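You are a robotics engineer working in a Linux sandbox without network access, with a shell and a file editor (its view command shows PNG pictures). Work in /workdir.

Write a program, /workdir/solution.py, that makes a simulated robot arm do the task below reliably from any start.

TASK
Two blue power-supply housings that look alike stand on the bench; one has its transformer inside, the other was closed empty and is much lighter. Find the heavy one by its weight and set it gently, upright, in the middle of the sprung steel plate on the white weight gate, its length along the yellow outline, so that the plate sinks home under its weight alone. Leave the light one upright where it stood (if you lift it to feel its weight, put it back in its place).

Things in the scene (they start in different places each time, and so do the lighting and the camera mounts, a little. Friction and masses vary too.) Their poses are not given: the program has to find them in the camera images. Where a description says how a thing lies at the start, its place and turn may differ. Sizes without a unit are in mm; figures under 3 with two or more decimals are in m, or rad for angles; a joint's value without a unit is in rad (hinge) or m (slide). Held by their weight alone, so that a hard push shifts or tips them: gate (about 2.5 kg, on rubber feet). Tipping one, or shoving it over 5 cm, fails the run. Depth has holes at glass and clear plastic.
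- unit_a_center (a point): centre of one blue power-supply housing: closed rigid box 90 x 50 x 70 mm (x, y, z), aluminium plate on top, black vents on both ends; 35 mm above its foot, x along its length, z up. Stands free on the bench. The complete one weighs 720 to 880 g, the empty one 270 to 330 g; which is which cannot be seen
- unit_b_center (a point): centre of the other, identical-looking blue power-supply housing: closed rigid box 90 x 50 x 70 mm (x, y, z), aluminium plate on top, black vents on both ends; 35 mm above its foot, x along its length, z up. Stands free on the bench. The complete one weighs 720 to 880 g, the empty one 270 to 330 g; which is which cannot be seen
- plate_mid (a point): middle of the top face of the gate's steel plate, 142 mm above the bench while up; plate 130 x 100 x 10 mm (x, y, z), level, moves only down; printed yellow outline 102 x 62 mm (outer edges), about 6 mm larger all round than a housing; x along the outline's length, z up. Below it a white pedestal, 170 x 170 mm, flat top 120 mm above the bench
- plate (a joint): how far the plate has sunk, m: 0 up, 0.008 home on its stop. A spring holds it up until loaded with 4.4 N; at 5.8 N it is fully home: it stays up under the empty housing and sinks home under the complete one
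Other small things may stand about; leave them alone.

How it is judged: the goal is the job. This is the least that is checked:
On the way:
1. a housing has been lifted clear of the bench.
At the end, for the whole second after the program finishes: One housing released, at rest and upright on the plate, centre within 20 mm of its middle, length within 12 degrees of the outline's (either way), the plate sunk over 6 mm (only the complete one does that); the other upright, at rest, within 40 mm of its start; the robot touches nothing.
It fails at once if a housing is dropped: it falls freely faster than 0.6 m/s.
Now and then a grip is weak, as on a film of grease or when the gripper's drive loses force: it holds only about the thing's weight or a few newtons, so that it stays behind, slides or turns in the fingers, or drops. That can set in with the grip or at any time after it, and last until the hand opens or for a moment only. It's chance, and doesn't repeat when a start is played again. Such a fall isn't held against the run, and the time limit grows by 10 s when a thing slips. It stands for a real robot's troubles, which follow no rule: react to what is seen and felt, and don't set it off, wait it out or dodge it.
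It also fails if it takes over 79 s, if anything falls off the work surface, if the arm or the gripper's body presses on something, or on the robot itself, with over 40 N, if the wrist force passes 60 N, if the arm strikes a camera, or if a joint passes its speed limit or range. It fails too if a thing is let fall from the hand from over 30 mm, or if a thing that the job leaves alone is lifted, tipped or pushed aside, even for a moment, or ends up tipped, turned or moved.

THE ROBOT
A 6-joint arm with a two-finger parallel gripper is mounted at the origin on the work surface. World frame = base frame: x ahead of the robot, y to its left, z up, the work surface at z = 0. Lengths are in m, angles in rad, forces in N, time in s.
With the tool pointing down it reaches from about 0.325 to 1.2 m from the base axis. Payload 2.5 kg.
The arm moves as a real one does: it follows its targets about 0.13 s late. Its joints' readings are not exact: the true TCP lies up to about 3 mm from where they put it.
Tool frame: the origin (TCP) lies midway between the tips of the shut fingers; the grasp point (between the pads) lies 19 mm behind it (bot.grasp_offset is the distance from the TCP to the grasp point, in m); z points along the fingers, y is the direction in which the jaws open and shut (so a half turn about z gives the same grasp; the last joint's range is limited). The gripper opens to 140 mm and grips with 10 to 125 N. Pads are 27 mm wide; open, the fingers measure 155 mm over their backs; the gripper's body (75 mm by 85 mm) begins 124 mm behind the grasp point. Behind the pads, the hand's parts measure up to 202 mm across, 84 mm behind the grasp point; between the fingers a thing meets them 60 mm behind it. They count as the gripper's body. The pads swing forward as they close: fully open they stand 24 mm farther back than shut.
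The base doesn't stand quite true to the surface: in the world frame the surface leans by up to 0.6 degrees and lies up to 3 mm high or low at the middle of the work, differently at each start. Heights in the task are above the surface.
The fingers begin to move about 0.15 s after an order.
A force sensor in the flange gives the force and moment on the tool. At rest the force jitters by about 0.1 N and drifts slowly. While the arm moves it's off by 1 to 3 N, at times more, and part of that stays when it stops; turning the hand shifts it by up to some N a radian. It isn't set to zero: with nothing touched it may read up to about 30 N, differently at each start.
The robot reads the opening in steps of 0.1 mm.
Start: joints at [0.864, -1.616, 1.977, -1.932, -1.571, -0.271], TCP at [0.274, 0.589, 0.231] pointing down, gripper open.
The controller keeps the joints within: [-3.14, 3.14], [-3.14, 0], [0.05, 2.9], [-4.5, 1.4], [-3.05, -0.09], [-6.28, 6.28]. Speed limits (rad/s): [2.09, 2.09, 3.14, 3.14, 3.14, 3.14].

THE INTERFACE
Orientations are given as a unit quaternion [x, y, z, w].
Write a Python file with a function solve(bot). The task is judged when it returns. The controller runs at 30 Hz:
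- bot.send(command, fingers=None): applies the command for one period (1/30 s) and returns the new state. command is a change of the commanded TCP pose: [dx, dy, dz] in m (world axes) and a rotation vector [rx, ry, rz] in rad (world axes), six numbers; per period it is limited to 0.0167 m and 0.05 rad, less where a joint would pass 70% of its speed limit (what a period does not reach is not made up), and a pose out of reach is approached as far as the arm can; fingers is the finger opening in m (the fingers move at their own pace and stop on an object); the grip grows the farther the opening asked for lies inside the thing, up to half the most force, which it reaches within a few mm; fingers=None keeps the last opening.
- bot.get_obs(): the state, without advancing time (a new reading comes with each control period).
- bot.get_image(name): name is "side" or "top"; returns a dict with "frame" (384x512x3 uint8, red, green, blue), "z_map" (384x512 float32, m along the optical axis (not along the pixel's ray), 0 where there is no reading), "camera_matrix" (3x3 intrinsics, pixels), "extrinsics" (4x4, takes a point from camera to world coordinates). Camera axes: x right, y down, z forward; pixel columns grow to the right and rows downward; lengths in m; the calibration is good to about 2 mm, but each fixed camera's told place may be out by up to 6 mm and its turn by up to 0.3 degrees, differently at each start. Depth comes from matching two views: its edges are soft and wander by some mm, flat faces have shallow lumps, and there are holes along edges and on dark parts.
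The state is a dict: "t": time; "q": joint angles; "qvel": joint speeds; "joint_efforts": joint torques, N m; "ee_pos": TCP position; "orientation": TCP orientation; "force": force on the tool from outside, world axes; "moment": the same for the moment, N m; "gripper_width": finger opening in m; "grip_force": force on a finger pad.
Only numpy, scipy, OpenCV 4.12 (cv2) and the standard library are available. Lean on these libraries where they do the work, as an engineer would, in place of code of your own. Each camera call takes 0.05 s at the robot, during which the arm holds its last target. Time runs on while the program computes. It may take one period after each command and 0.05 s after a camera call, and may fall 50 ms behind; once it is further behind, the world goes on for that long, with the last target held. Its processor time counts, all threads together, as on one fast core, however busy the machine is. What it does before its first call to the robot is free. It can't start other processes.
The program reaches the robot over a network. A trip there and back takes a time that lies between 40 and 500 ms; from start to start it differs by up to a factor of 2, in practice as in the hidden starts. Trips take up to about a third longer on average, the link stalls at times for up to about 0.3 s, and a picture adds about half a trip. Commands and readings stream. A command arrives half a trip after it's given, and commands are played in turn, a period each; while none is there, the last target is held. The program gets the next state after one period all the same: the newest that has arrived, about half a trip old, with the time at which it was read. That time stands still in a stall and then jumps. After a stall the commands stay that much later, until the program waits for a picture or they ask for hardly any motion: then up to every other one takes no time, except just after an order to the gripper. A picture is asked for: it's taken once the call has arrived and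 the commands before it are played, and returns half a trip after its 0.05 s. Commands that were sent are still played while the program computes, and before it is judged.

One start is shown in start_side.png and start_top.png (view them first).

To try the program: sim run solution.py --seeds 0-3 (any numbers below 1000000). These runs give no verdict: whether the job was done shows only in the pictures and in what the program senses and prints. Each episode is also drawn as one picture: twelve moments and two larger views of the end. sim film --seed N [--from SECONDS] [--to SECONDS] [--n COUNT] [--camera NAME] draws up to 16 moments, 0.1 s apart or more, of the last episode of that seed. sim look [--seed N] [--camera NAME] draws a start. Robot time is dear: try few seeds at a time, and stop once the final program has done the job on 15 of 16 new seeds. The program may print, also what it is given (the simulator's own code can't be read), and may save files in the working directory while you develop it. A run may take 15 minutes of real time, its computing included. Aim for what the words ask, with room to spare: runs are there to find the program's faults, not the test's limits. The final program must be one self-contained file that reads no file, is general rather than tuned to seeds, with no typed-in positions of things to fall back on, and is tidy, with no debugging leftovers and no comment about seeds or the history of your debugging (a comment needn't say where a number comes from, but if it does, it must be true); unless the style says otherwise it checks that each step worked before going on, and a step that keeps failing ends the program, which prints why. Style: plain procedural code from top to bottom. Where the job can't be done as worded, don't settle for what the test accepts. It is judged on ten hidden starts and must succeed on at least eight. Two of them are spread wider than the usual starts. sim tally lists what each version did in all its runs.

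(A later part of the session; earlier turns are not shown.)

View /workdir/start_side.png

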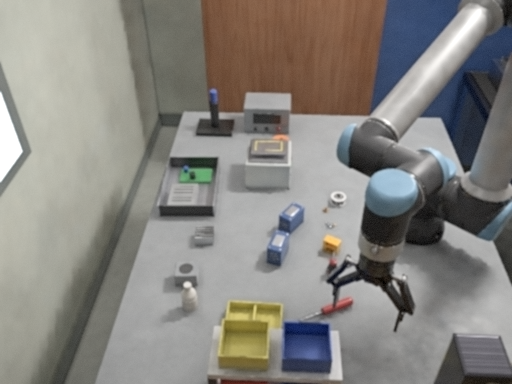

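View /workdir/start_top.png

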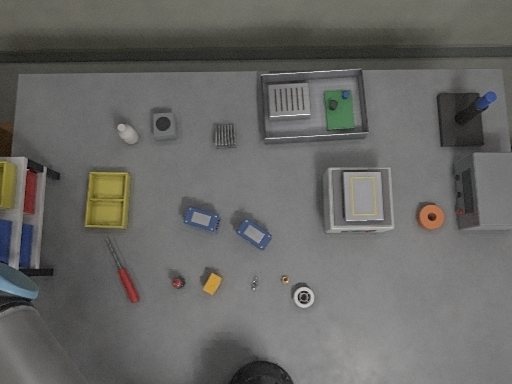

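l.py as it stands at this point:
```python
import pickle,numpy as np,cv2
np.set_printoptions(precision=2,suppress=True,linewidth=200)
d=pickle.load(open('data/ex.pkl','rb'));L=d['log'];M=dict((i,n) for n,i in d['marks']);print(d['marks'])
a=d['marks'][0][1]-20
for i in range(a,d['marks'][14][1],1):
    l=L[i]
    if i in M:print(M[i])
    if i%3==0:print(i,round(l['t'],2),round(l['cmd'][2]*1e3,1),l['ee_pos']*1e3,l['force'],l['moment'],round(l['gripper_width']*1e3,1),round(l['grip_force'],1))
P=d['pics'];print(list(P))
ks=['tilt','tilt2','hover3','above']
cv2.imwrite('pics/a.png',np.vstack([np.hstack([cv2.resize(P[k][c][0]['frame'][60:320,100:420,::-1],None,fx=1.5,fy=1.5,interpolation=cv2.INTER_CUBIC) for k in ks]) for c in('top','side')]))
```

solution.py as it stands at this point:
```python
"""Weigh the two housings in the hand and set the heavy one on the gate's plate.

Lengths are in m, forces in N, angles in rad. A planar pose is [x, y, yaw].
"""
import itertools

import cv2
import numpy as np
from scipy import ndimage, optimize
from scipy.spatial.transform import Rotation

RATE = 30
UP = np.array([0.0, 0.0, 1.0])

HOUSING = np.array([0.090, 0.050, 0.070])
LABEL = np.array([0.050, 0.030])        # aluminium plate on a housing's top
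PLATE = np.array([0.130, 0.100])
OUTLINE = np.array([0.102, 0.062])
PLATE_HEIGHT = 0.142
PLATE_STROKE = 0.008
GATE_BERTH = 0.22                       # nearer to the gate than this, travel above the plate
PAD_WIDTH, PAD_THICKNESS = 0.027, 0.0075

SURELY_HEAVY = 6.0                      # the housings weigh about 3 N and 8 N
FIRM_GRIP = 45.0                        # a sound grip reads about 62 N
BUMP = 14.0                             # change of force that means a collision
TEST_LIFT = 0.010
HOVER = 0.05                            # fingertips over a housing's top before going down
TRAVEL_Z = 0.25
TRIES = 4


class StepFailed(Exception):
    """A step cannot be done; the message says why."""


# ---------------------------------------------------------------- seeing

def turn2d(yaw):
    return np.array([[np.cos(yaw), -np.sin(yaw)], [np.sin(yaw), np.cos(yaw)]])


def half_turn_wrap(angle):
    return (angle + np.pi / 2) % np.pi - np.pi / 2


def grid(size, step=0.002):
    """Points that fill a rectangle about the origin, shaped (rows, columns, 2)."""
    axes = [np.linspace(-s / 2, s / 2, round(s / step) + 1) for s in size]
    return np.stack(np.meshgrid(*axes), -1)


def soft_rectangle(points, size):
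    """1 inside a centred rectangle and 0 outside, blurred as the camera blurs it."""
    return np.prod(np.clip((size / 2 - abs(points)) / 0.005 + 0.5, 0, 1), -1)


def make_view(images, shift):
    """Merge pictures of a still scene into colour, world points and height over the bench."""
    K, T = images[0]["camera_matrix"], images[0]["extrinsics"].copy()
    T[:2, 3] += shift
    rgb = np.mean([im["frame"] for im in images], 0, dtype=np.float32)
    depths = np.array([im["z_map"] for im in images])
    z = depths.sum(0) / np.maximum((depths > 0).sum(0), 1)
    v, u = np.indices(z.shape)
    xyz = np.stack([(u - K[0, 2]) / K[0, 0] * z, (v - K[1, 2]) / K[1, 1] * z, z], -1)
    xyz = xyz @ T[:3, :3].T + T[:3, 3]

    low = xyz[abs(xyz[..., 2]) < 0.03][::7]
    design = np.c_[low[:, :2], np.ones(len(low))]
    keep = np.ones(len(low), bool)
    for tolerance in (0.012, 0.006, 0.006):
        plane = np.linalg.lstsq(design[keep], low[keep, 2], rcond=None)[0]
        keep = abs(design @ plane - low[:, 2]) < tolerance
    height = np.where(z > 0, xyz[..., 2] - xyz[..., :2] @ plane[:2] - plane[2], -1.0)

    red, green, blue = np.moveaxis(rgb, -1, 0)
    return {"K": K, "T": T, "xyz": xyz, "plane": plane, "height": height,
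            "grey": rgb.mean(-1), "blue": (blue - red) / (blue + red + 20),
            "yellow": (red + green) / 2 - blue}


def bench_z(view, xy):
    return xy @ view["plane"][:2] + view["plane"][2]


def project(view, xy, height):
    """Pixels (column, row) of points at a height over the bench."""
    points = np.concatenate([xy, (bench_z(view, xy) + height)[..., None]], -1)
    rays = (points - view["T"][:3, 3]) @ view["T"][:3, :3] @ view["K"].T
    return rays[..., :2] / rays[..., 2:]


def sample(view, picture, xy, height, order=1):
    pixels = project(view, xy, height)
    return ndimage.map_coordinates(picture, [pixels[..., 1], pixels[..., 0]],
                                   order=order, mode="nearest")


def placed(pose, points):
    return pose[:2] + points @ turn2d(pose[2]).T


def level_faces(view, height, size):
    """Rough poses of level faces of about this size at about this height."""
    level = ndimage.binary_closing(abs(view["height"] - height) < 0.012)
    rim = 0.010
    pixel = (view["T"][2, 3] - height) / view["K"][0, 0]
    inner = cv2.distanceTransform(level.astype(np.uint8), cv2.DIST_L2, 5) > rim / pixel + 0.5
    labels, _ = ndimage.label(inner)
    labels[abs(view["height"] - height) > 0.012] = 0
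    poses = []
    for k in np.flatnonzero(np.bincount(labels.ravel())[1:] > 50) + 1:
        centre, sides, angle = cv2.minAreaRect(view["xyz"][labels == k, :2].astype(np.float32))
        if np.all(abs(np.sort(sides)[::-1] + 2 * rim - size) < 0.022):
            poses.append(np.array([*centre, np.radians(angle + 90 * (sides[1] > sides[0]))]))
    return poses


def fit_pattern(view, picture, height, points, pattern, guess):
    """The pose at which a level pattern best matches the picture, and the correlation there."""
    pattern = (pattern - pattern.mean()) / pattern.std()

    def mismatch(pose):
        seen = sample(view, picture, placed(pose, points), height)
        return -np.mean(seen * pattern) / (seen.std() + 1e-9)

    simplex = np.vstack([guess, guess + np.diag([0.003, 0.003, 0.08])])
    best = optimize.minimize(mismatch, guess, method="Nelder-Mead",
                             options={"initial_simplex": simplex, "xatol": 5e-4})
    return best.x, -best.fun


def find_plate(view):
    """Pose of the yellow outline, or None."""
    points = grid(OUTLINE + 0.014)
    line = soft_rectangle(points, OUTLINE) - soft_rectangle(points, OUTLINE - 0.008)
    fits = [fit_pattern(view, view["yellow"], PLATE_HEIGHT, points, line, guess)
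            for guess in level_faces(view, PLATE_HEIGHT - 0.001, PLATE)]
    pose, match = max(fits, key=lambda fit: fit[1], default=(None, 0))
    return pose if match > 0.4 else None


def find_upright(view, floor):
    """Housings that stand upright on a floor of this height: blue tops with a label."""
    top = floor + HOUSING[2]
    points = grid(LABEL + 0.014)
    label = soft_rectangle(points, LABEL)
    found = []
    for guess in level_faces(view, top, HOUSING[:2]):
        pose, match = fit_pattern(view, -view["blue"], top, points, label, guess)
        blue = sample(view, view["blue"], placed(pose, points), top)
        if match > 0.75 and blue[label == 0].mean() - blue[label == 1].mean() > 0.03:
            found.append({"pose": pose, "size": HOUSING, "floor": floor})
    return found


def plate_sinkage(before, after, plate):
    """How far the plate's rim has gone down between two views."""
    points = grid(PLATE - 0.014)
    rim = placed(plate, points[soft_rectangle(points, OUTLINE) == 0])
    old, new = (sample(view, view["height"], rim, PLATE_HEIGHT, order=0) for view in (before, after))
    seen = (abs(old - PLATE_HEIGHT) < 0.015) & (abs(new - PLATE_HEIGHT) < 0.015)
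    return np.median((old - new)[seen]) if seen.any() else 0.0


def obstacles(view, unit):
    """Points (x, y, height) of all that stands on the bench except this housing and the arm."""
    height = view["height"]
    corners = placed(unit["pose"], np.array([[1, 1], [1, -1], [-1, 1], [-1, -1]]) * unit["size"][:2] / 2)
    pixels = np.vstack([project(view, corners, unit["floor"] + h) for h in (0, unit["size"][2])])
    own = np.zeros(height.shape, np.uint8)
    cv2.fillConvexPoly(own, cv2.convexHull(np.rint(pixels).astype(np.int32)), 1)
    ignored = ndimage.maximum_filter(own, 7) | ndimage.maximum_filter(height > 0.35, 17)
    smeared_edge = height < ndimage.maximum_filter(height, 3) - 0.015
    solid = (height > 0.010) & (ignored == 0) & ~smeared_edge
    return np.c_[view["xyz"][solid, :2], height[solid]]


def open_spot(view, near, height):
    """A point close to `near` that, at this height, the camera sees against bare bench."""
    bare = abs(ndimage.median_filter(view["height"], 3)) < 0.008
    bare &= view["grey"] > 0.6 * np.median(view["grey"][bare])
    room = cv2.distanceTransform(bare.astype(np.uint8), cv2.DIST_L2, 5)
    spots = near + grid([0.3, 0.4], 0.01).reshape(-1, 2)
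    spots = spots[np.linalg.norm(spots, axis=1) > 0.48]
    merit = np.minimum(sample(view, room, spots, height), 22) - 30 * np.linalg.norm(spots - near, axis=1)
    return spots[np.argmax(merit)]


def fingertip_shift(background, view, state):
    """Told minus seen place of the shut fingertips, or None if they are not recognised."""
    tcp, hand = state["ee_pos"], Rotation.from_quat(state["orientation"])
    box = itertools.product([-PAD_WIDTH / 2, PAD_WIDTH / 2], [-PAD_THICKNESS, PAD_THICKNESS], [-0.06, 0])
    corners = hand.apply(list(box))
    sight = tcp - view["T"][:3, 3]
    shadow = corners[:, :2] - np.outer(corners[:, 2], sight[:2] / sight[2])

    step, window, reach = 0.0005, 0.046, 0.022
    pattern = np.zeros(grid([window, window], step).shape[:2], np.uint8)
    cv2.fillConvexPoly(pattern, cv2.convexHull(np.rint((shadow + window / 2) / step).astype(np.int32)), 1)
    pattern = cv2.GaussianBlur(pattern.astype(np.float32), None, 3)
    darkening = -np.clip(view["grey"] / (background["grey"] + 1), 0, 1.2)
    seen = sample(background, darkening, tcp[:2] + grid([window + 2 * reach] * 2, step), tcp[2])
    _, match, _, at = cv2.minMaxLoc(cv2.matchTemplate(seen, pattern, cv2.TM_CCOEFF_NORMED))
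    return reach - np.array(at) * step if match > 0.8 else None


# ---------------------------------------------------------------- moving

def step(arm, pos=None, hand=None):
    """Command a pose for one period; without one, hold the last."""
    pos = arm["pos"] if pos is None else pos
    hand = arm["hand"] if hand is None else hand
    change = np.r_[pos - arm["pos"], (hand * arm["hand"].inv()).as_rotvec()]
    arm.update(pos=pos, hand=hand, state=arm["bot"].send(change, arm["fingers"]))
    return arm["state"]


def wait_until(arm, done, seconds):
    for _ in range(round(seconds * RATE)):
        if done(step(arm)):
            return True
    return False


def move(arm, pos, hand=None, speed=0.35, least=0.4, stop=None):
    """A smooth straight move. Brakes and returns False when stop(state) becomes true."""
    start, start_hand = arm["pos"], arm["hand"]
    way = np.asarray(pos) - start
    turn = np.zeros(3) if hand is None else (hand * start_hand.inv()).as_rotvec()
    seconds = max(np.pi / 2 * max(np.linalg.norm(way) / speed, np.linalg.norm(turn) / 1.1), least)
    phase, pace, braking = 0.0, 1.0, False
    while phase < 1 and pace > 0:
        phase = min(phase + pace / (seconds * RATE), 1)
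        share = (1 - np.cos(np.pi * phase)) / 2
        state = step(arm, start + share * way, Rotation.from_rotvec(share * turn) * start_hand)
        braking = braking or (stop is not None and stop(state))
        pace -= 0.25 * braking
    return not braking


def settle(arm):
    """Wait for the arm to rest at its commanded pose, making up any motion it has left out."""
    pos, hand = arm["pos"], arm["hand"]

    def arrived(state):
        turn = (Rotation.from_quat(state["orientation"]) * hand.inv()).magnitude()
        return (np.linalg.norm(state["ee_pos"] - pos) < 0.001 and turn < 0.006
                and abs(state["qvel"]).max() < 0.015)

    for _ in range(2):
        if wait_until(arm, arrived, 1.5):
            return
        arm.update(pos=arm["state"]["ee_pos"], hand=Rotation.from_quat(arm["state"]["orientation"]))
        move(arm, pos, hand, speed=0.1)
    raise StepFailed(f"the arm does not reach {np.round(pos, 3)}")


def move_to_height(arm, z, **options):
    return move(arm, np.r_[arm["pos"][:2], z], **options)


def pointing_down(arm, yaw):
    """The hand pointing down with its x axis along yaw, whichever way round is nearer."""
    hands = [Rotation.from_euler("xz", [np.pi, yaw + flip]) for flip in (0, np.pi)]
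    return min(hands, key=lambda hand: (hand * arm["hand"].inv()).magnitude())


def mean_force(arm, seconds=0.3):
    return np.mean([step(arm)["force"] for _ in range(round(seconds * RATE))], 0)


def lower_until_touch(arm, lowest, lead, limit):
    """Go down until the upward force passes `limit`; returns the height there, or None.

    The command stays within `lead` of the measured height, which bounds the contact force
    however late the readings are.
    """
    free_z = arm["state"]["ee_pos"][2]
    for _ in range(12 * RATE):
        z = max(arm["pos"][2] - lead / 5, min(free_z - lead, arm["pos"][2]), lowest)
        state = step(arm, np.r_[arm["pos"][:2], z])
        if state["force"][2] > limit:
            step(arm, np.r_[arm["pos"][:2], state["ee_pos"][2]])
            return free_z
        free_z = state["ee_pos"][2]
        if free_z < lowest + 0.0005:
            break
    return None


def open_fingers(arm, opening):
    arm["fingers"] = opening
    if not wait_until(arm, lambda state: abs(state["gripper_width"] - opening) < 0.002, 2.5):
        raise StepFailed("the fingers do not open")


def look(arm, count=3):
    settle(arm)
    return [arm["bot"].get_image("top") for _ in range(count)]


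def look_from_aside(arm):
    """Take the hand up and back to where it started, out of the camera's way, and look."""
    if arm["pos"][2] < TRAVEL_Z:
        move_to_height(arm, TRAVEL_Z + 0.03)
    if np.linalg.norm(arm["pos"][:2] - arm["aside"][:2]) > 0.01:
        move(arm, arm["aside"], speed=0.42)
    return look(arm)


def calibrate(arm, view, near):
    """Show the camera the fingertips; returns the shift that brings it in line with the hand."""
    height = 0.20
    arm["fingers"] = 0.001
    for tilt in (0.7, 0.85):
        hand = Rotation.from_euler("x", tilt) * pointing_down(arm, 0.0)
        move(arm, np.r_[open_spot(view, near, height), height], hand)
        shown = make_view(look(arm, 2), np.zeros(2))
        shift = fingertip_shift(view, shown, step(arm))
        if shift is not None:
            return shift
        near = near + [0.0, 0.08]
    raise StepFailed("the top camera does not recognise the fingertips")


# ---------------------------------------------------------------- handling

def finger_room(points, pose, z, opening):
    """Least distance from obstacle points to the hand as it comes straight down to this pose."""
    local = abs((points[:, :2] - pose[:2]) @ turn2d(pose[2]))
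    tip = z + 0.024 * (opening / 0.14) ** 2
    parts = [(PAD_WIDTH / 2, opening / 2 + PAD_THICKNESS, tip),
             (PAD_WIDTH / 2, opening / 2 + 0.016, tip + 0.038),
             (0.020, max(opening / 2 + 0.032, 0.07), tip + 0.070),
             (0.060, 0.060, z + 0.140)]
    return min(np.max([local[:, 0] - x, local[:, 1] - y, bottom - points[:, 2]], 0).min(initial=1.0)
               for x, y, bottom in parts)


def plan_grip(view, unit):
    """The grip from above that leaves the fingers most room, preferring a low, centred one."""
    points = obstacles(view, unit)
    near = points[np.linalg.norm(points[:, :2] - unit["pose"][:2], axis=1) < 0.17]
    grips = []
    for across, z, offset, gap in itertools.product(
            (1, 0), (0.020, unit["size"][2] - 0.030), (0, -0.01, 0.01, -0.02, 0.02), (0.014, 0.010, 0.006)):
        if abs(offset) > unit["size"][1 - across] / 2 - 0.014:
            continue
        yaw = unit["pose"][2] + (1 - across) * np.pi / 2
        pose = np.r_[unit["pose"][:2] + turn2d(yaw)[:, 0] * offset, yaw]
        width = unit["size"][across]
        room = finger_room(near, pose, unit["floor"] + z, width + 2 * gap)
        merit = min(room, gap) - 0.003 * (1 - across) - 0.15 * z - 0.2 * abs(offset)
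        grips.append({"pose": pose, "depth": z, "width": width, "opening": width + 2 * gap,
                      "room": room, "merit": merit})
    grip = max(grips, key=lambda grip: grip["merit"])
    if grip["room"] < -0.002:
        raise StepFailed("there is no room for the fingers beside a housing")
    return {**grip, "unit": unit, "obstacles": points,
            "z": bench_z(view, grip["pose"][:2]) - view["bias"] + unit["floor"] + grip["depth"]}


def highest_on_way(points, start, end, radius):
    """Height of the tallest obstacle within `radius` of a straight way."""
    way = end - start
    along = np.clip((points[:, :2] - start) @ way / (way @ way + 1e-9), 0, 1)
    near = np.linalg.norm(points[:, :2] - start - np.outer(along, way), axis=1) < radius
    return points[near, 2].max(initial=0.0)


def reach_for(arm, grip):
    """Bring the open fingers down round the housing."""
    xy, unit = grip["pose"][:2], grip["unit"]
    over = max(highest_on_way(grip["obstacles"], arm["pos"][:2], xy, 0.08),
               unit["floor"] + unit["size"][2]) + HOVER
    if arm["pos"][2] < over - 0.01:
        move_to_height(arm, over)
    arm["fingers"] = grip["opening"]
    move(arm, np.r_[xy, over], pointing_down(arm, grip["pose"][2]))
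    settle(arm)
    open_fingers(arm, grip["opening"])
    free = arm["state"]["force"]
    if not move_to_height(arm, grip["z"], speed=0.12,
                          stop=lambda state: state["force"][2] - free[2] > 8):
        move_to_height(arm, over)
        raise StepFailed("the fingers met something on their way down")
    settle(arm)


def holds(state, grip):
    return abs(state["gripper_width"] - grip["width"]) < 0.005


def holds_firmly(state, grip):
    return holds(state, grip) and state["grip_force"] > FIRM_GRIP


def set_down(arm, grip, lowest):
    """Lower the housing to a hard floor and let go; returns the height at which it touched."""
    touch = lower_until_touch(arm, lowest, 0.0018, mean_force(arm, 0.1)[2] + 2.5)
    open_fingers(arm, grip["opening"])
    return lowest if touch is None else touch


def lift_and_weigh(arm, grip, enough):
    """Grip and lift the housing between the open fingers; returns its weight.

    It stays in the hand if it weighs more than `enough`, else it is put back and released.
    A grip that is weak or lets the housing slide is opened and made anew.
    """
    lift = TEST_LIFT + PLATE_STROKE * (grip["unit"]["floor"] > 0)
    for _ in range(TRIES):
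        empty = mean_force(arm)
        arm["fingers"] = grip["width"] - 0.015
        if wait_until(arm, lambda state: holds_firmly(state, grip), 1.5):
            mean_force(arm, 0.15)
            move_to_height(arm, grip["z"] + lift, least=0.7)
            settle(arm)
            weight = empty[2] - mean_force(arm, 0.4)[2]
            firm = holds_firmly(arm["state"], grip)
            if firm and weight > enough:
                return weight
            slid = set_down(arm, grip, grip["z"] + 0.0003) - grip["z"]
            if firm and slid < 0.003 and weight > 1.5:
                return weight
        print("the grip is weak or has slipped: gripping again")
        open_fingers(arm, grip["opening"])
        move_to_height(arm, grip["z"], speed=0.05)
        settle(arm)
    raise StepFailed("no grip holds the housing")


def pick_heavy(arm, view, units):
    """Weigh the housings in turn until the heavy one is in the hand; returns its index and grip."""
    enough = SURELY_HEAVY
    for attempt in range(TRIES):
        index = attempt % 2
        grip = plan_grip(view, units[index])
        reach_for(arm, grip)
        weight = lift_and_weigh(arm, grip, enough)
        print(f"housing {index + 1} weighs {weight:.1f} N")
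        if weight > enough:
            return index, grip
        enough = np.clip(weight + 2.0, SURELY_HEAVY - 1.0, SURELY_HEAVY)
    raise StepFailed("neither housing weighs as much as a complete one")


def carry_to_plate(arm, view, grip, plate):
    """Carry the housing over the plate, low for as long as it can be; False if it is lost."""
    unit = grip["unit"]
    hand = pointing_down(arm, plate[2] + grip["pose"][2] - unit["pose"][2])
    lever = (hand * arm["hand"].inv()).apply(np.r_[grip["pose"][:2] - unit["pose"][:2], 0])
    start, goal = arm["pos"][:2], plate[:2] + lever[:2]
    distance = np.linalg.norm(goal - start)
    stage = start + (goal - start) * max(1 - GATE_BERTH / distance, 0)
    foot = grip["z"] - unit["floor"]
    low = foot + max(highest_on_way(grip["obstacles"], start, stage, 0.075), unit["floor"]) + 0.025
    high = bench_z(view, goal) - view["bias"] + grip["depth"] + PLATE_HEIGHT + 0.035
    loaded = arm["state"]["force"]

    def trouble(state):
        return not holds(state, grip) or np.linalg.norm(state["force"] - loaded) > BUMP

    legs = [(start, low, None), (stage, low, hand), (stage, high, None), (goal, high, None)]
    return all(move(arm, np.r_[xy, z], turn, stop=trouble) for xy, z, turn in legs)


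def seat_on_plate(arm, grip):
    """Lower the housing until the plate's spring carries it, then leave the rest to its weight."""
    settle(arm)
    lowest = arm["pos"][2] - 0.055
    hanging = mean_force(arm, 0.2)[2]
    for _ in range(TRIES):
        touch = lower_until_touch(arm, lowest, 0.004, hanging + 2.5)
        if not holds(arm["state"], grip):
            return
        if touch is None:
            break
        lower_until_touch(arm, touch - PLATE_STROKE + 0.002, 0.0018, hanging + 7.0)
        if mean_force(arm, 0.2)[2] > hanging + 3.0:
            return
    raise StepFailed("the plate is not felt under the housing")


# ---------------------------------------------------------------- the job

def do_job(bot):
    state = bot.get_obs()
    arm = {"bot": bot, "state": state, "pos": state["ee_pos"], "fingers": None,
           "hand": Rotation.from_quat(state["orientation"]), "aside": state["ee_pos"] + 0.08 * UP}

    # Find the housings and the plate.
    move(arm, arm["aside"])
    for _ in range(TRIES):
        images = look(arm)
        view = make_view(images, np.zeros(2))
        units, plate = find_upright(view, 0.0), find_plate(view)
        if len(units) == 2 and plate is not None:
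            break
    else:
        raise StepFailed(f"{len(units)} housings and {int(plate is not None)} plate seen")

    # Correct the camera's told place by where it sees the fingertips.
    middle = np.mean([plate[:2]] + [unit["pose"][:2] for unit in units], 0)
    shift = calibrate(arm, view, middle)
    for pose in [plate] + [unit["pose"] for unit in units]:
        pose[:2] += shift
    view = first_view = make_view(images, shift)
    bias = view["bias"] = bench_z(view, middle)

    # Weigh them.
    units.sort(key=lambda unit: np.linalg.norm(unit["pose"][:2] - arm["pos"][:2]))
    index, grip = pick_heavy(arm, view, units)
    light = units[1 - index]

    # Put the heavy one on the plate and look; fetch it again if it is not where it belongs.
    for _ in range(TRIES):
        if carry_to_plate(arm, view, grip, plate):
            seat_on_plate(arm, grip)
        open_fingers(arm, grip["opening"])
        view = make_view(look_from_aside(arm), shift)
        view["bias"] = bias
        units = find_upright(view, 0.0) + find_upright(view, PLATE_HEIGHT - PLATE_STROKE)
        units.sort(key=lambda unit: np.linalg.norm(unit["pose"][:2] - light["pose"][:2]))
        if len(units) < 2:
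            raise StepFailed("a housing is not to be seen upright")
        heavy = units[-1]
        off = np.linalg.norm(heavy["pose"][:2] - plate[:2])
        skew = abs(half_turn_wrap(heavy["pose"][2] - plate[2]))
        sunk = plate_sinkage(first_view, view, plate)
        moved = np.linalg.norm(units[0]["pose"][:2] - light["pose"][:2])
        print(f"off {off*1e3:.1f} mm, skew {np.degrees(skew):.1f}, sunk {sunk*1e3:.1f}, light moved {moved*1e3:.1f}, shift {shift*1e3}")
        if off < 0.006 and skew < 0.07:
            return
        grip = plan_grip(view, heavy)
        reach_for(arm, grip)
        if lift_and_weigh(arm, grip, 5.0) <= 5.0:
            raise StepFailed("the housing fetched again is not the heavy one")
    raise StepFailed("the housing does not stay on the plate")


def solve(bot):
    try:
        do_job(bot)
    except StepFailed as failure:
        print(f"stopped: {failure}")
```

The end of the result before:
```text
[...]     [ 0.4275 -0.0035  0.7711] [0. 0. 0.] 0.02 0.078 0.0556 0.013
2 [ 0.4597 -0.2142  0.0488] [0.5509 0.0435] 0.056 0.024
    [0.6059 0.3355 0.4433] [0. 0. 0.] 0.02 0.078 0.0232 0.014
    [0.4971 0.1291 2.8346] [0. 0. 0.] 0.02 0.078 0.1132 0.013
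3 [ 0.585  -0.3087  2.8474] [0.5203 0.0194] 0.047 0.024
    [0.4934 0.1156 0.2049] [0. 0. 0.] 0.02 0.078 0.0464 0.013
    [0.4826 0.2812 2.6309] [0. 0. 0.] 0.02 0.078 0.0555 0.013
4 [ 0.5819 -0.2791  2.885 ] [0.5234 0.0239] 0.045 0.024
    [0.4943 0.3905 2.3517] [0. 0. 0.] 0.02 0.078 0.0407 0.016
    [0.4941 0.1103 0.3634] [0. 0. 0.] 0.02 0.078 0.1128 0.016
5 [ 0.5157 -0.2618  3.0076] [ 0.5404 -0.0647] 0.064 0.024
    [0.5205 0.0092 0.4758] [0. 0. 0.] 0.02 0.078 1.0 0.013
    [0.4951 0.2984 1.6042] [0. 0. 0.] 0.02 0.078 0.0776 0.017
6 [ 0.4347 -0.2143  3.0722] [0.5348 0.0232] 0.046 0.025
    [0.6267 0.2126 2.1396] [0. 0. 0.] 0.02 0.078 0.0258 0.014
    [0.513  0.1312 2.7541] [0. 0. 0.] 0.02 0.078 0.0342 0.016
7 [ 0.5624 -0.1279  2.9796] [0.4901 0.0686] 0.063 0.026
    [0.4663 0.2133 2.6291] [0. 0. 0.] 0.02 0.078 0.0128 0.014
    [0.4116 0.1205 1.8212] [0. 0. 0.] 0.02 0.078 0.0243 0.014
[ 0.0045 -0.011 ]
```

```bash
cd /workdir; cat solution.py wrap.txt > dev.py; sim run dev.py --seeds 0-3
```

```text
seed 0: ran (28.75 s, 0.07 s of it while the program computed)
  peaks (forces smoothed over 0.04 s; joint_speed as a share of its limit): {'wrist_N': 11.58, 'joint_speed': 0.5}
  printed:
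    housing 1 weighs 8.9 N
    off 0.9 mm, skew 0.1, sunk 7.4, light moved 0.0, shift [-4.5 -1.5]
    log 3 [('calibr', 5.2), ('reach_', 8.3), ('lift_a', 10.6), ('carry_', 13.7), ('seat_o', 20.1), ('look_f', 26.6)] [(np.float64(0.05), 0.02, np.float64(0.046))]
seed 1: ran (23.47 s, 0.05 s of it while the program computed)
  peaks (forces smoothed over 0.04 s; joint_speed as a share of its limit): {'wrist_N': 15.07, 'joint_speed': 0.52}
  printed:
    housing 1 weighs 8.5 N
    off 1.2 mm, skew 0.1, sunk 7.5, light moved 0.0, shift [ 4.5 -9.5]
    log 2 [('calibr', 4.9), ('reach_', 8.4), ('lift_a', 10.5), ('carry_', 13.3), ('seat_o', 17.1), ('look_f', 21.6)] [(np.float64(0.05), 0.02, np.float64(0.052))]
seed 2: ran (24.47 s, 0.06 s of it while the program computed)
  peaks (forces smoothed over 0.04 s; joint_speed as a share of its limit): {'wrist_N': 10.23, 'joint_speed': 0.52}
  printed:
    housing 1 weighs 7.9 N
    off 2.1 mm, skew 0.2, sunk 7.2, light moved 0.0, shift [-6.  -2.5]
    log 1 [('calibr', 4.5), ('reach_', 8.6), ('lift_a', 10.9), ('carry_', 14.6), ('seat_o', 18.1), ('look_f', 22.6)] [(np.float64(0.05), 0.02, np.float64(0.08))]
seed 3: ran (23.86 s, 0.05 s of it while the program computed)
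  peaks (forces smoothed over 0.04 s; joint_speed as a share of its limit): {'wrist_N': 10.53, 'joint_speed': 0.52}
  printed:
    housing 1 weighs 7.9 N
    off 1.7 mm, skew 0.7, sunk 7.2, light moved 0.0, shift [0. 2.]
    log 0 [('calibr', 5.0), ('reach_', 8.2), ('lift_a', 10.4), ('carry_', 13.1), ('seat_o', 17.6), ('look_f', 21.9)] [(np.float64(0.05), 0.02, np.float64(0.109))]
seed 0 drawn, picture: /workdir/pics/film_13_0.png
seed 1 drawn, picture: /workdir/pics/film_13_1.png
seed 2 drawn, picture: /workdir/pics/film_13_2.png
seed 3 drawn, picture: /workdir/pics/film_13_3.png
4 run
```

View /workdir/pics/film_13_0.png

```bash
cd /workdir; cat > l.py <<'E'
import pickle,numpy as np,sys
np.set_printoptions(precision=1,suppress=True,linewidth=200)
d=pickle.load(open(f'logs/{sys.argv[1]}.pkl','rb'));L=d['log'];a,b=map(float,sys.argv[2:4]);n=int(sys.argv[4])
z=L[0]['ee_pos'][2]+np.cumsum([l['c'][2] for l in L])
for i,l in enumerate(L):
    if a<=l['t']<=b and i%n==0:print(round(l['t'],2),round(z[i]*1e3,1),l['ee_pos']*1e3,l['force'],np.round(l['moment']*10,1),round(l['gripper_width']*1e3,1),round(l['grip_force'],1))
E
python l.py 3 10.4 21 4
```

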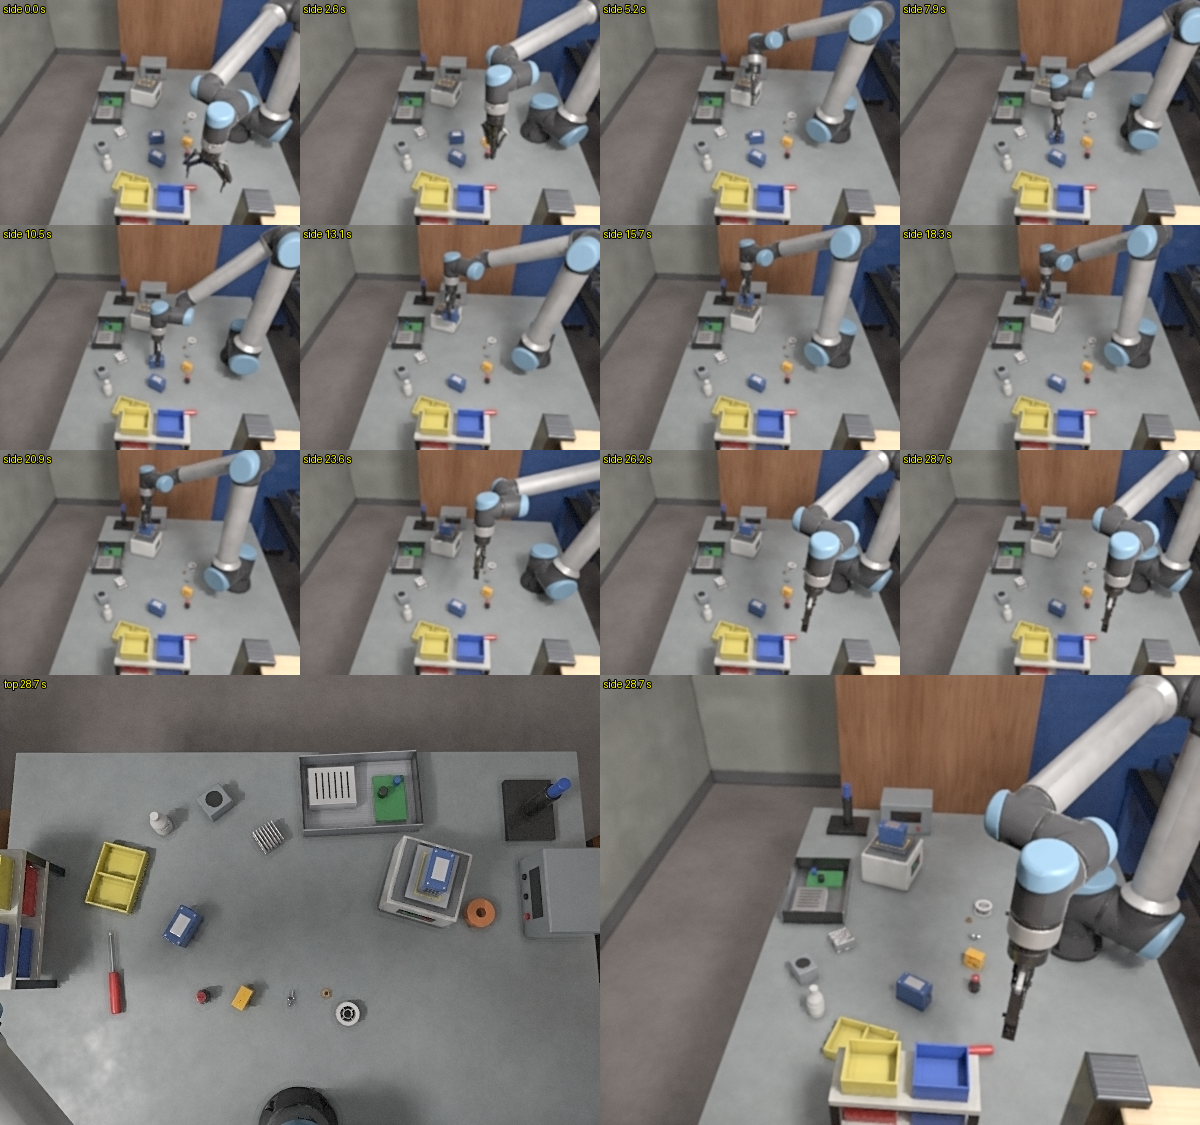

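```text
10.45 30.6 [488.3 114.2  30. ] [  8.4   4.  -20.7] [ 0.2 -2.7 -0.8] 49.0 62.7
10.57 30.8 [488.3 114.2  30. ] [  8.2   3.9 -20.6] [ 0.5 -2.6 -0.6] 49.0 62.7
10.72 36.1 [488.3 114.2  30. ] [  8.4   4.  -20.5] [ 0.5 -2.7 -0.6] 49.0 62.7
10.86 43.4 [488.2 114.2  31.6] [  8.3   3.9 -21.2] [ 0.3 -2.7 -0.7] 49.0 62.7
10.99 45.6 [488.2 114.2  37.3] [  8.3   4.1 -21. ] [ 0.5 -2.8 -0.9] 49.0 62.7
11.1 45.6 [488.4 114.2  42.1] [  8.3   3.4 -20.3] [ 0.3 -2.7 -0.7] 49.0 62.7
11.25 45.6 [489.  111.1  44.6] [  7.8   6.2 -20.2] [ 4.9 -1.5 -0.6] 49.0 62.7
11.38 45.6 [492.2  96.4  44.9] [  7.9   5.6 -20.4] [ 5.  -1.5 -0.7] 49.0 62.7
11.53 45.6 [500.1  61.4  45. ] [  7.9   4.6 -21.1] [ 3.2 -1.9 -0.7] 49.0 62.7
11.64 45.6 [508.1  25.3  45. ] [  8.6   2.7 -18.9] [ 1.2 -2.3 -0.8] 49.0 62.7
11.79 45.6 [518.8 -23.6  45.1] [  8.7   0.9 -20.4] [-1.8 -2.9 -0.9] 49.0 62.7
11.91 45.6 [525.9 -56.8  45.1] [  9.8  -0.1 -19.7] [-3.6 -3.2 -0.6] 49.0 62.7
12.05 59.7 [531.5 -84.   45.2] [  9.2  -0.9 -20.9] [-5.4 -3.3 -0.7] 49.0 62.7
12.19 96.8 [533.  -93.1  47.3] [  9.2   0.1 -23.2] [-2.1 -2.9 -0.9] 49.0 62.7
12.32 142.7 [533.  -94.4  65.7] [  8.7   1.3 -23.4] [-0.4 -2.1 -0.7] 49.0 62.7
12.44 180.0 [533.6 -94.8  97.5] [  8.1   1.5 -21.4] [-0.6 -2.4 -0.7] 49.0 62.7
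12.58 194.7 [534.3 -95.2 143.5] [  9.2   1.2 -19.7] [-0.4 -2.5 -0.7] 49.0 62.7
12.72 194.7 [534.5 -95.3 179.3] [  8.9   0.8 -17. ] [-0.3 -2.5 -0.7] 49.0 62.7
12.85 194.7 [534.3 -95.6 191.5] [  8.4   2.  -19. ] [ 2.2 -1.8 -0.9] 49.0 62.8
12.97 194.7 [ 535.3 -101.9  193.5] [  8.7   3.1 -19.6] [ 4.2 -1.4 -0.8] 49.0 62.8
13.11 194.7 [ 540.4 -125.3  193.9] [  8.6   3.5 -20.5] [ 3.6 -1.6 -0.8] 49.0 62.8
13.25 194.7 [ 548.9 -163.6  194.1] [  8.8   2.4 -20.4] [ 1.7 -1.9 -0.7] 49.0 62.8
13.38 194.7 [ 557.8 -204.2  194.2] [  9.1   1.9 -20.9] [-0.3 -2.4 -0.6] 49.0 62.8
13.53 194.7 [ 568.1 -251.9  194.1] [  8.9   0.5 -20.6] [-2.9 -3.1 -0.7] 49.0 62.7
13.65 194.7 [ 574.7 -283.6  194. ] [  8.9  -0.7 -20.7] [-4.4 -3.4 -0.8] 49.0 62.7
13.77 194.7 [ 578.5 -301.8  194. ] [  9.1  -1.3 -19.8] [-5.5 -3.4 -0.6] 49.0 62.7
13.93 194.7 [ 579.9 -308.9  193.8] [  8.9   0.5 -20.1] [-1.3 -2.5 -0.8] 49.0 62.8
14.04 194.7 [ 580.  -309.6  193.8] [  8.7   1.5 -20.3] [-0.3 -2.3 -0.7] 49.0 62.8
14.17 194.7 [ 580.  -309.7  193.8] [  8.7   1.5 -20.3] [-0.  -2.5 -0.6] 49.0 62.8
14.32 194.7 [ 580.  -309.7  193.8] [  8.6   1.4 -20.2] [-0.2 -2.2 -0.7] 49.0 62.8
14.43 194.7 [ 580.1 -309.7  193.9] [  8.8   1.3 -20.4] [-0.3 -2.4 -0.7] 49.0 62.8
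14.57 194.7 [ 580.1 -309.7  193.9] [  8.8   1.3 -20.2] [-0.4 -2.5 -0.7] 49.0 62.8
14.71 194.7 [ 580.1 -309.7  193.9] [  8.8   1.3 -20.3] [-0.3 -2.3 -0.7] 49.0 62.8
14.85 194.7 [ 580.  -309.7  193.8] [  8.7   1.1 -20.2] [-0.3 -2.3 -0.5] 49.0 62.8
14.99 194.7 [ 580.1 -309.7  193.9] [  9.    1.4 -20.3] [-0.4 -2.5 -0.8] 49.0 62.8
15.12 194.7 [ 580.  -309.7  193.9] [  8.7   1.2 -20.5] [-0.3 -2.5 -0.8] 49.0 62.8
15.24 194.9 [ 580.1 -309.7  193.9] [  8.9   1.4 -20.3] [-0.3 -2.5 -0.6] 49.0 62.8
15.39 195.3 [ 580.1 -309.8  193.9] [  8.6   1.2 -20.4] [-0.1 -2.2 -0.7] 49.0 62.8
15.53 195.5 [ 580.2 -309.9  194.2] [  8.5   1.1 -20.6] [-0.2 -2.2 -0.6] 49.0 62.8
15.66 195.5 [ 580.4 -310.1  194.5] [  9.2   1.1 -20.8] [-0.3 -2.3 -0.8] 49.0 62.8
15.79 194.7 [ 580.5 -310.2  194.7] [  9.3   1.3 -20.6] [-0.3 -2.5 -0.6] 49.0 62.8
15.91 191.5 [ 580.5 -310.2  194.7] [  8.9   1.5 -20.5] [-0.1 -2.3 -0.6] 49.0 62.8
16.06 190.7 [ 580.6 -310.2  193.2] [  9.3   0.9 -20.2] [-0.2 -2.5 -0.7] 49.0 62.8
16.18 188.4 [ 580.5 -310.2  191.2] [  8.9   0.8 -20.4] [-0.3 -2.5 -0.7] 49.0 62.8
16.32 186.9 [ 580.5 -310.2  189.4] [  8.7   0.8 -19.8] [-0.3 -2.5 -0.6] 49.0 62.8
16.4 185.1 [ 580.5 -310.2  188.3] [  8.5   0.6 -20.3] [-0.4 -2.4 -0.7] 49.0 62.8
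16.58 183.1 [ 580.5 -310.2  185.9] [  9.    1.  -20.2] [-0.2 -2.5 -0.6] 49.0 62.8
16.71 181.9 [ 580.6 -310.2  184.7] [  9.    1.2 -19.9] [-0.2 -2.4 -0.6] 49.0 62.8
16.85 179.7 [ 580.5 -310.2  182.6] [  9.   1. -20.] [-0.3 -2.5 -0.8] 49.0 62.8
16.99 178.2 [ 580.5 -310.2  181. ] [  9.1   0.5 -19.9] [-0.5 -2.5 -0.7] 49.0 62.8
17.1 176.8 [ 580.5 -310.2  179.5] [  9.3   1.1 -19.9] [-0.5 -2.3 -1. ] 49.0 62.8
17.26 174.9 [ 580.5 -310.2  177.5] [  9.    0.8 -20.1] [-0.3 -2.3 -0.6] 49.0 62.8
17.39 173.4 [ 580.6 -310.2  176. ] [  9.3   0.5 -19.9] [-0.3 -2.3 -0.7] 49.0 62.8
17.51 171.5 [ 580.5 -310.2  174.3] [  8.9   0.3 -20.5] [-0.5 -2.3 -0.8] 49.0 62.8
17.63 170.0 [ 580.5 -310.2  172.8] [  8.9   1.  -20.6] [-0.3 -2.4 -0.6] 49.0 62.8
17.77 168.0 [ 580.5 -310.2  171. ] [  8.9   1.2 -20.1] [-0.2 -2.2 -0.7] 49.0 62.8
17.9 166.7 [ 580.5 -310.2  169.4] [  9.    1.2 -20. ] [-0.4 -2.3 -0.5] 49.0 62.8
18.04 164.8 [ 580.5 -310.1  167.6] [  9.2   0.9 -19.9] [-0.3 -2.4 -0.8] 49.0 62.8
18.17 163.3 [ 580.5 -310.2  166.1] [  9.2   1.1 -20.1] [-0.4 -2.6 -0.6] 49.0 62.8
18.31 161.5 [ 580.5 -310.2  164.2] [  9.    0.5 -19.9] [-0.2 -2.5 -0.7] 49.0 62.8
18.38 160.3 [ 580.5 -310.2  163.4] [  8.9   0.9 -19.8] [-0.5 -2.3 -0.8] 49.0 62.8
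18.59 162.0 [ 580.6 -310.3  161. ] [  8.3   1.5 -15.1] [ 3.1  0.6 -0.8] 49.0 63.0
18.71 160.6 [ 580.7 -310.3  160.1] [  8.7   1.4 -16. ] [ 2.  -0.3 -0.7] 49.0 63.0
18.86 159.7 [ 580.8 -310.4  161. ] [  8.4   1.7 -15.3] [ 3.   0.8 -0.4] 49.0 63.0
18.98 159.6 [ 580.7 -310.4  160.2] [  8.8   1.1 -15.7] [ 2.5 -0.1 -0.8] 49.0 63.0
19.1 158.6 [ 580.7 -310.4  159.5] [  9.1   1.1 -15.5] [ 1.9 -0.5 -0.7] 49.0 63.0
19.23 158.3 [ 580.8 -310.4  159.2] [  8.7   1.4 -14.9] [ 3.   0.3 -0.7] 49.0 63.0
19.37 157.4 [ 580.7 -310.4  158.3] [  8.4   1.1 -15.4] [ 2.7 -0.  -0.7] 49.0 63.0
19.52 157.0 [ 580.8 -310.4  157.8] [  8.8   1.2 -15.1] [ 3.1  0.3 -0.6] 49.0 63.1
19.66 156.9 [ 580.8 -310.4  157.1] [  8.6   1.9 -14.8] [ 3.5  0.  -0.6] 49.0 63.1
19.77 156.9 [ 580.8 -310.4  156.7] [  8.6   1.5 -14.8] [ 3.2 -0.1 -0.8] 49.0 63.1
19.93 156.9 [ 580.8 -310.4  156.6] [  8.8   1.5 -14.7] [ 3.3  0.2 -0.8] 49.0 63.1
20.03 156.9 [ 580.7 -310.4  156.5] [  8.8   1.5 -14.7] [ 3.5  0.3 -0.8] 49.0 63.1
20.18 156.9 [ 580.8 -310.4  156.6] [  8.7   1.7 -14.7] [ 3.4  0.3 -0.5] 49.0 63.1
20.32 156.9 [ 580.7 -310.4  156.6] [  8.7   1.5 -14.5] [ 3.4  0.2 -0.8] 49.0 63.1
20.44 156.9 [ 581.  -310.6  156.9] [  9.3   1.  -11.7] [-0.5 -2.4 -0.7] 75.4 0.0
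20.58 166.5 [ 581.  -310.6  156.9] [  9.2   1.  -12. ] [-0.5 -2.5 -0.5] 78.0 0.0
20.71 203.4 [ 580.9 -310.5  157.6] [  9.3   1.  -13.8] [-0.6 -2.8 -0.6] 78.0 0.0
20.85 248.6 [ 580.6 -310.3  173.5] [  9.    0.6 -14.1] [-0.6 -2.5 -0.6] 78.0 0.0
20.98 277.7 [ 581.1 -310.7  207.6] [  9.7   0.2 -13.7] [-0.3 -2.4 -0.9] 78.0 0.0
```

```bash
cd /workdir; python - <<'E'
s=open('solution.py').read()
s=s.replace('''< 0.001 and turn < 0.006
                and abs(state["qvel"]).max() < 0.015)''','''< 0.0025 and turn < 0.012
                and abs(state["qvel"]).max() < 0.008)''')
s=s.replace('''    free_z = arm["state"]["ee_pos"][2]
    for _ in range(12 * RATE):''','''    free_z, periods_at_end = arm["state"]["ee_pos"][2], 0
    for _ in range(12 * RATE):''')
s=s.replace('''        if free_z < lowest + 0.0005:
            break''','''        periods_at_end += z <= lowest
        if periods_at_end > 0.3 * RATE:
            break''')
open('solution.py','w').write(s)
E
cat solution.py wrap.txt > dev.py; sim run dev.py --seeds 4-11
```

```text
seed 4: ran (23.53 s, 0.06 s of it while the program computed)
  peaks (forces smoothed over 0.04 s; joint_speed as a share of its limit): {'wrist_N': 11.02, 'joint_speed': 0.48}
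  printed:
    housing 1 weighs 8.4 N
    off 0.4 mm, skew 0.0, sunk 7.1, light moved 0.0, shift [ 3.5 -0.5]
    log 5 [('calibr', 5.1), ('reach_', 8.3), ('lift_a', 10.5), ('carry_', 13.5), ('seat_o', 17.0), ('look_f', 21.7)] [(np.float64(0.05), 0.02, np.float64(0.113))]
seed 5: ran (32.7 s, 0.07 s of it while the program computed)
  peaks (forces smoothed over 0.04 s; joint_speed as a share of its limit): {'wrist_N': 12.08, 'joint_speed': 0.53}
  printed:
    housing 1 weighs 3.4 N
    housing 2 weighs 8.7 N
    off 0.7 mm, skew 0.1, sunk 7.7, light moved 1.0, shift [ 0.  -1.5]
    log 6 [('calibr', 4.8), ('reach_', 8.1), ('set_do', 12.3), ('lift_a', 12.3), ('reach_', 16.5), ('lift_a', 18.7), ('carry_', 22.5), ('seat_o', 26.2), ('look_f', 30.8)] [(np.float64(0.05), 0.02, np.float64(1.0)), (np.float64(0.05), 0.02, np.float64(0.079))]
seed 6: ran (33.73 s, 0.1 s of it while the program computed)
  peaks (forces smoothed over 0.04 s; joint_speed as a share of its limit): {'wrist_N': 12.87, 'joint_speed': 0.54}
  printed:
    housing 1 weighs 3.4 N
    housing 2 weighs 8.5 N
    off 3.0 mm, skew 0.2, sunk 6.6, light moved 0.8, shift [3.5 0.5]
    log 7 [('calibr', 5.5), ('reach_', 8.9), ('set_do', 13.5), ('lift_a', 13.5), ('reach_', 17.2), ('lift_a', 19.5), ('carry_', 22.6), ('seat_o', 27.2), ('look_f', 31.6)] [(np.float64(0.05), 0.02, np.float64(0.034)), (np.float64(0.05), 0.02, np.float64(0.025))]
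seed 7: ran (24.73 s, 0.06 s of it while the program computed)
  peaks (forces smoothed over 0.04 s; joint_speed as a share of its limit): {'wrist_N': 10.72, 'joint_speed': 0.52}
  printed:
    housing 1 weighs 8.2 N
    off 2.2 mm, skew 1.7, sunk 7.7, light moved 0.1, shift [4. 1.]
    log 4 [('calibr', 4.8), ('reach_', 8.9), ('lift_a', 11.2), ('carry_', 14.9), ('seat_o', 18.7), ('look_f', 22.9)] [(np.float64(0.05), 0.02, np.float64(0.024))]
seed 8: ran (32.62 s, 0.06 s of it while the program computed)
  peaks (forces smoothed over 0.04 s; joint_speed as a share of its limit): {'wrist_N': 11.69, 'joint_speed': 0.56}
  printed:
    housing 1 weighs 3.4 N
    housing 2 weighs 8.6 N
    off 1.6 mm, skew 0.3, sunk 7.3, light moved 0.9, shift [-0.5  2. ]
    log 9 [('calibr', 5.2), ('reach_', 8.5), ('set_do', 12.9), ('lift_a', 12.9), ('reach_', 17.1), ('lift_a', 19.3), ('carry_', 22.3), ('seat_o', 26.3), ('look_f', 30.7)] [(np.float64(0.05), 0.02, np.float64(0.024)), (np.float64(0.05), 0.02, np.float64(0.07))]
seed 9: ran (34.53 s)
  peaks (forces smoothed over 0.04 s; joint_speed as a share of its limit): {'wrist_N': 11.4, 'joint_speed': 0.53}
  printed:
    housing 1 weighs 3.5 N
    housing 2 weighs 8.4 N
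    off 3.4 mm, skew 0.1, sunk 6.9, light moved 1.1, shift [-6. -3.]
    log 10 [('calibr', 5.0), ('reach_', 8.2), ('set_do', 12.6), ('lift_a', 12.6), ('reach_', 17.4), ('lift_a', 19.7), ('carry_', 23.6), ('seat_o', 27.9), ('look_f', 32.6)] [(np.float64(0.05), 0.02, np.float64(0.059)), (np.float64(0.05), 0.02, np.float64(0.022))]
seed 10: ran (25.12 s)
  peaks (forces smoothed over 0.04 s; joint_speed as a share of its limit): {'wrist_N': 10.37, 'joint_speed': 0.52}
  printed:
    housing 1 weighs 7.3 N
    off 1.5 mm, skew 0.2, sunk 7.6, light moved 0.0, shift [ 0.5 -0.5]
    log 8 [('calibr', 5.5), ('reach_', 9.3), ('lift_a', 11.5), ('carry_', 14.6), ('seat_o', 18.3), ('look_f', 23.2)] [(np.float64(0.05), 0.02, np.float64(0.094))]
seed 11: ran (36.32 s)
  peaks (forces smoothed over 0.04 s; joint_speed as a share of its limit): {'wrist_N': 16.94, 'joint_speed': 0.52}
  printed:
    the grip is weak or has slipped: gripping again
    housing 1 weighs 3.0 N
    housing 2 weighs 8.5 N
    off 1.2 mm, skew 0.4, sunk 7.3, light moved 1.7, shift [ 6.5 -1. ]
    log 11 [('calibr', 4.8), ('reach_', 8.7), ('set_do', 11.8), ('set_do', 17.0), ('lift_a', 17.0), ('reach_', 20.7), ('lift_a', 22.8), ('carry_', 26.3), ('seat_o', 30.2), ('look_f', 34.3)] [(np.float64(0.05), 0.02, np.float64(0.044)), (np.float64(0.05), 0.02, np.float64(0.038))]
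seed 4 drawn, picture: /workdir/pics/film_21_4.png
seed 5 drawn, picture: /workdir/pics/film_21_5.png
seed 6 drawn, picture: /workdir/pics/film_21_6.png
seed 7 drawn, picture: /workdir/pics/film_21_7.png
seed 8 drawn, picture: /workdir/pics/film_21_8.png
seed 9 drawn, picture: /workdir/pics/film_21_9.png
seed 10 drawn, picture: /workdir/pics/film_21_10.png
seed 11 drawn, picture: /workdir/pics/film_21_11.png
8 run
```

```bash
cd /workdir; python l.py 11 8.7 14.5 3; python - <<'E'
import pickle,numpy as np
for k in range(12):
    d=pickle.load(open(f'/workdir/logs/{k}.pkl','rb'));L=d['log']
    m=[m for m in d['marks'] if m[0]=='carry_to_plate'][0];F=np.array([l['force'] for l in L[m[1]:m[2]]])
    r=[m for m in d['marks'] if m[0]=='reach_for'][0];G=np.array([l['force'][2] for l in L[r[2]-45:r[2]]])
    print(k,np.linalg.norm(F-F[0],axis=1).max().round(1),(F-F[0])[:,2].max().round(1),np.ptp(G).round(1),min(l['grip_force'] for l in L[m[1]:m[2]]), np.diff([l['t'] for l in L[m[1]:m[2]]]).max())
E
```

```text
8.7 19.6 [452.6 181.3  19.6] [-5.8  3.6 -4.1] [-0.5 -0.1  0.7] 78.0 0.0
8.8 19.6 [452.6 181.3  19.6] [-5.9  3.8 -4.1] [-0.7 -0.2  0.7] 78.0 0.0
8.89 19.6 [452.6 181.3  19.5] [-6.1  3.6 -4.1] [-0.6 -0.1  0.7] 78.0 0.0
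9.0 19.6 [452.6 181.3  19.6] [-5.6  3.7 -4.2] [-0.5 -0.1  0.8] 78.0 0.0
9.09 19.6 [452.6 181.3  19.6] [-5.9  3.8 -4.1] [-0.7 -0.2  0.6] 78.0 0.0
9.2 19.6 [452.6 181.3  19.6] [-5.8  3.7 -4.3] [-0.5  0.   0.8] 78.0 0.0
9.3 19.6 [452.6 181.3  19.6] [-5.8  3.6 -4.1] [-0.4 -0.2  0.8] 57.7 0.0
9.39 19.6 [453.1 181.3  19.9] [-4.9  3.6  2. ] [-0.5 -3.5  0.6] 48.7 63.7
9.49 19.6 [453.1 181.3  19.9] [-5.3  3.8  0.8] [-0.7 -0.8  0.7] 48.7 63.5
9.6 20.1 [453.1 181.3  19.9] [-5.3  3.8 -4.6] [-0.6 -1.4  0.6] 49.1 44.3
9.69 21.5 [452.8 181.3  19.7] [-5.5  3.7 -4.5] [-0.4 -1.8  0.8] 49.8 11.5
9.79 23.5 [452.5 181.3  20.1] [-5.5  3.5 -4.9] [-0.7 -0.9  0.8] 49.8 10.9
9.9 25.7 [452.5 181.3  21.4] [-6.   3.3 -5.2] [-0.6 -0.8  0.7] 49.8 10.5
9.97 27.7 [452.5 181.3  22.8] [-5.9  3.5 -5.3] [-0.5 -0.3  0.8] 49.8 10.1
10.1 29.1 [452.5 181.3  25.4] [-5.8  4.2 -5.2] [-0.2  0.7  0.6] 49.8 9.4
10.2 29.6 [452.5 181.3  27.3] [-5.8  3.4 -5.1] [0.  0.8 0.7] 49.8 8.9
10.3 29.6 [452.5 181.3  28.7] [-5.7  3.5 -5.2] [-0.3  0.7  0.5] 49.7 10.4
10.4 29.6 [452.5 181.3  29.3] [-5.7  3.8 -5.5] [-0.2  0.3  0.6] 49.7 10.9
10.5 29.6 [452.5 181.3  29.5] [-5.3  3.8 -5.6] [-0.6 -0.9  0.4] 49.7 10.9
10.59 29.6 [452.5 181.3  29.5] [-5.5  3.7 -5.6] [-0.7 -1.   0.6] 49.7 10.9
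10.68 29.6 [452.6 181.3  29.5] [-5.1  3.9 -5.5] [-0.6 -1.2  0.6] 49.7 10.9
10.8 29.6 [452.6 181.3  29.5] [-5.5  3.9 -5.6] [-0.6 -1.   0.8] 49.7 10.9
10.89 29.6 [452.5 181.3  29.5] [-5.4  3.5 -5.5] [-0.8 -0.9  0.7] 49.7 10.9
10.98 28.9 [452.5 181.3  29.5] [-5.5  3.9 -5.6] [-0.7 -1.   0.6] 49.7 10.9
11.09 27.8 [452.6 181.3  29.5] [-6.4  3.7 -3.4] [-0.4  2.1  0.6] 49.7 11.1
11.2 27.4 [452.6 181.3  28.8] [-6.3  4.  -3.5] [0.2 1.7 0.9] 49.7 11.3
11.3 26.5 [452.6 181.3  28. ] [-5.8  3.6 -3.3] [0.2 1.1 0.7] 49.7 11.6
11.39 27.8 [452.6 181.3  27.4] [-6.2  3.7 -3.2] [0.3 1.4 0.6] 49.7 11.8
11.5 27.8 [452.6 181.3  27. ] [-5.5  3.5 -5.6] [-0.6 -1.2  0.7] 49.7 11.7
11.6 27.8 [452.6 181.3  27.5] [-5.4  3.6 -5.3] [-0.6 -0.4  0.7] 49.7 11.5
11.69 27.8 [452.6 181.3  27.7] [-5.4  3.7 -4.2] [-0.3 -0.   0.7] 67.8 0.0
11.8 27.8 [452.6 181.3  27.8] [-5.5  3.6 -4.4] [-0.5 -0.2  0.7] 78.0 0.0
11.9 26.6 [452.6 181.3  27.8] [-5.6  3.6 -4.4] [-0.6 -0.1  0.8] 78.0 0.0
12.0 23.7 [452.6 181.3  27.7] [-5.5  3.7 -3.8] [-0.5 -0.3  0.6] 78.0 0.0
12.1 20.8 [452.7 181.3  26.3] [-6.   3.8 -3.8] [-0.6 -0.4  0.7] 78.0 0.0
12.2 19.6 [452.7 181.3  23.8] [-5.6  3.5 -3.9] [-0.5 -0.2  0.6] 78.0 0.0
12.29 19.6 [452.6 181.3  21.5] [-5.7  3.5 -4.3] [-0.4 -0.4  0.7] 78.0 0.0
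12.4 19.6 [452.5 181.3  20. ] [-5.4  3.3 -4.1] [-0.3 -0.2  0.6] 78.0 0.0
12.49 19.6 [452.5 181.3  19.7] [-5.5  3.6 -3.8] [-0.6 -0.3  0.6] 78.0 0.0
12.58 19.6 [452.6 181.3  19.6] [-5.7  3.5 -4.1] [-0.5 -0.2  0.6] 78.0 0.0
12.68 19.6 [452.6 181.3  19.6] [-5.7  3.4 -4.1] [-0.3 -0.4  0.4] 78.0 0.0
12.8 19.6 [452.6 181.3  19.6] [-5.6  3.3 -4.2] [-0.6 -0.2  0.6] 78.0 0.0
12.89 19.6 [452.6 181.3  19.6] [-5.4  3.6 -4. ] [-0.6  0.   0.6] 78.0 0.0
12.98 19.6 [452.6 181.3  19.5] [-5.7  3.6 -4. ] [-0.5 -0.3  0.5] 78.0 0.0
13.08 19.6 [452.6 181.3  19.6] [-5.7  3.6 -4.3] [-0.5 -0.2  0.7] 61.9 0.0
13.11 19.6 [452.6 181.3  19.6] [-5.5  3.6 -4.1] [-0.6 -0.2  0.7] 55.7 0.0
13.29 19.6 [453.  181.3  19.8] [-5.2  3.4 -0.2] [-1.  -0.5  0.6] 48.7 63.7
13.39 19.6 [453.  181.3  19.8] [-5.1  3.7 -0.4] [-0.9 -0.7  0.4] 48.7 63.7
13.5 20.5 [453.  181.3  19.8] [-5.1  3.3 -0.3] [-0.9 -0.6  0.4] 48.7 63.7
13.6 22.1 [452.9 181.3  19.9] [-5.2  3.6 -3.4] [-0.4 -2.1  0.6] 48.7 63.4
13.69 24.2 [452.4 181.3  20. ] [-5.9  3.3 -7.2] [-0.6 -0.1  0.5] 48.7 63.0
13.8 26.4 [452.3 181.3  21.3] [-5.8  3.8 -7.2] [-0.5 -0.2  0.9] 48.7 63.0
13.89 28.2 [452.3 181.3  23. ] [-5.5  3.7 -7.2] [-0.5 -0.1  0.6] 48.7 63.0
13.99 29.4 [452.4 181.3  25.1] [-5.4  3.6 -7.1] [-0.6 -0.2  0.6] 48.7 63.0
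14.1 29.6 [452.4 181.3  27.2] [-5.9  3.5 -6.9] [-0.5 -0.1  0.7] 48.7 63.0
14.2 29.6 [452.4 181.3  28.6] [-5.6  3.5 -6.9] [-0.5 -0.3  0.8] 48.7 63.0
14.28 29.6 [452.4 181.3  29.1] [-5.6  3.9 -7.1] [-0.7 -0.2  0.6] 48.7 63.1
14.4 29.6 [452.4 181.3  29.3] [-5.9  3.6 -7.1] [-0.6 -0.1  0.6] 48.7 63.0
14.5 29.6 [452.4 181.3  29.4] [-5.9  3.8 -7. ] [-0.6 -0.3  0.8] 48.7 63.0
0 4.1 3.5 1.9 63.56830716133118 0.09170000000000122
1 4.3 3.8 1.7 63.913289308547974 0.05000000000000071
2 4.6 4.0 1.4 62.5359320640564 0.05830000000000091
3 5.6 3.5 1.6 62.66306161880493 0.06670000000000087
4 4.4 3.9 2.2 64.2676055431366 0.29160000000000075
5 5.8 5.4 1.4 62.3116135597229 0.10829999999999984
6 5.5 4.0 1.3 63.0334746837616 0.0583999999999989
7 5.8 4.1 1.8 62.725796699523926 0.20000000000000284
8 4.1 3.2 1.9 63.61112952232361 0.15000000000000036
9 6.5 4.5 2.2 63.60565781593323 0.216700000000003
10 5.3 4.6 1.8 63.54459285736084 0.125
11 4.3 3.1 1.4 63.64001512527466 0.05840000000000245
```

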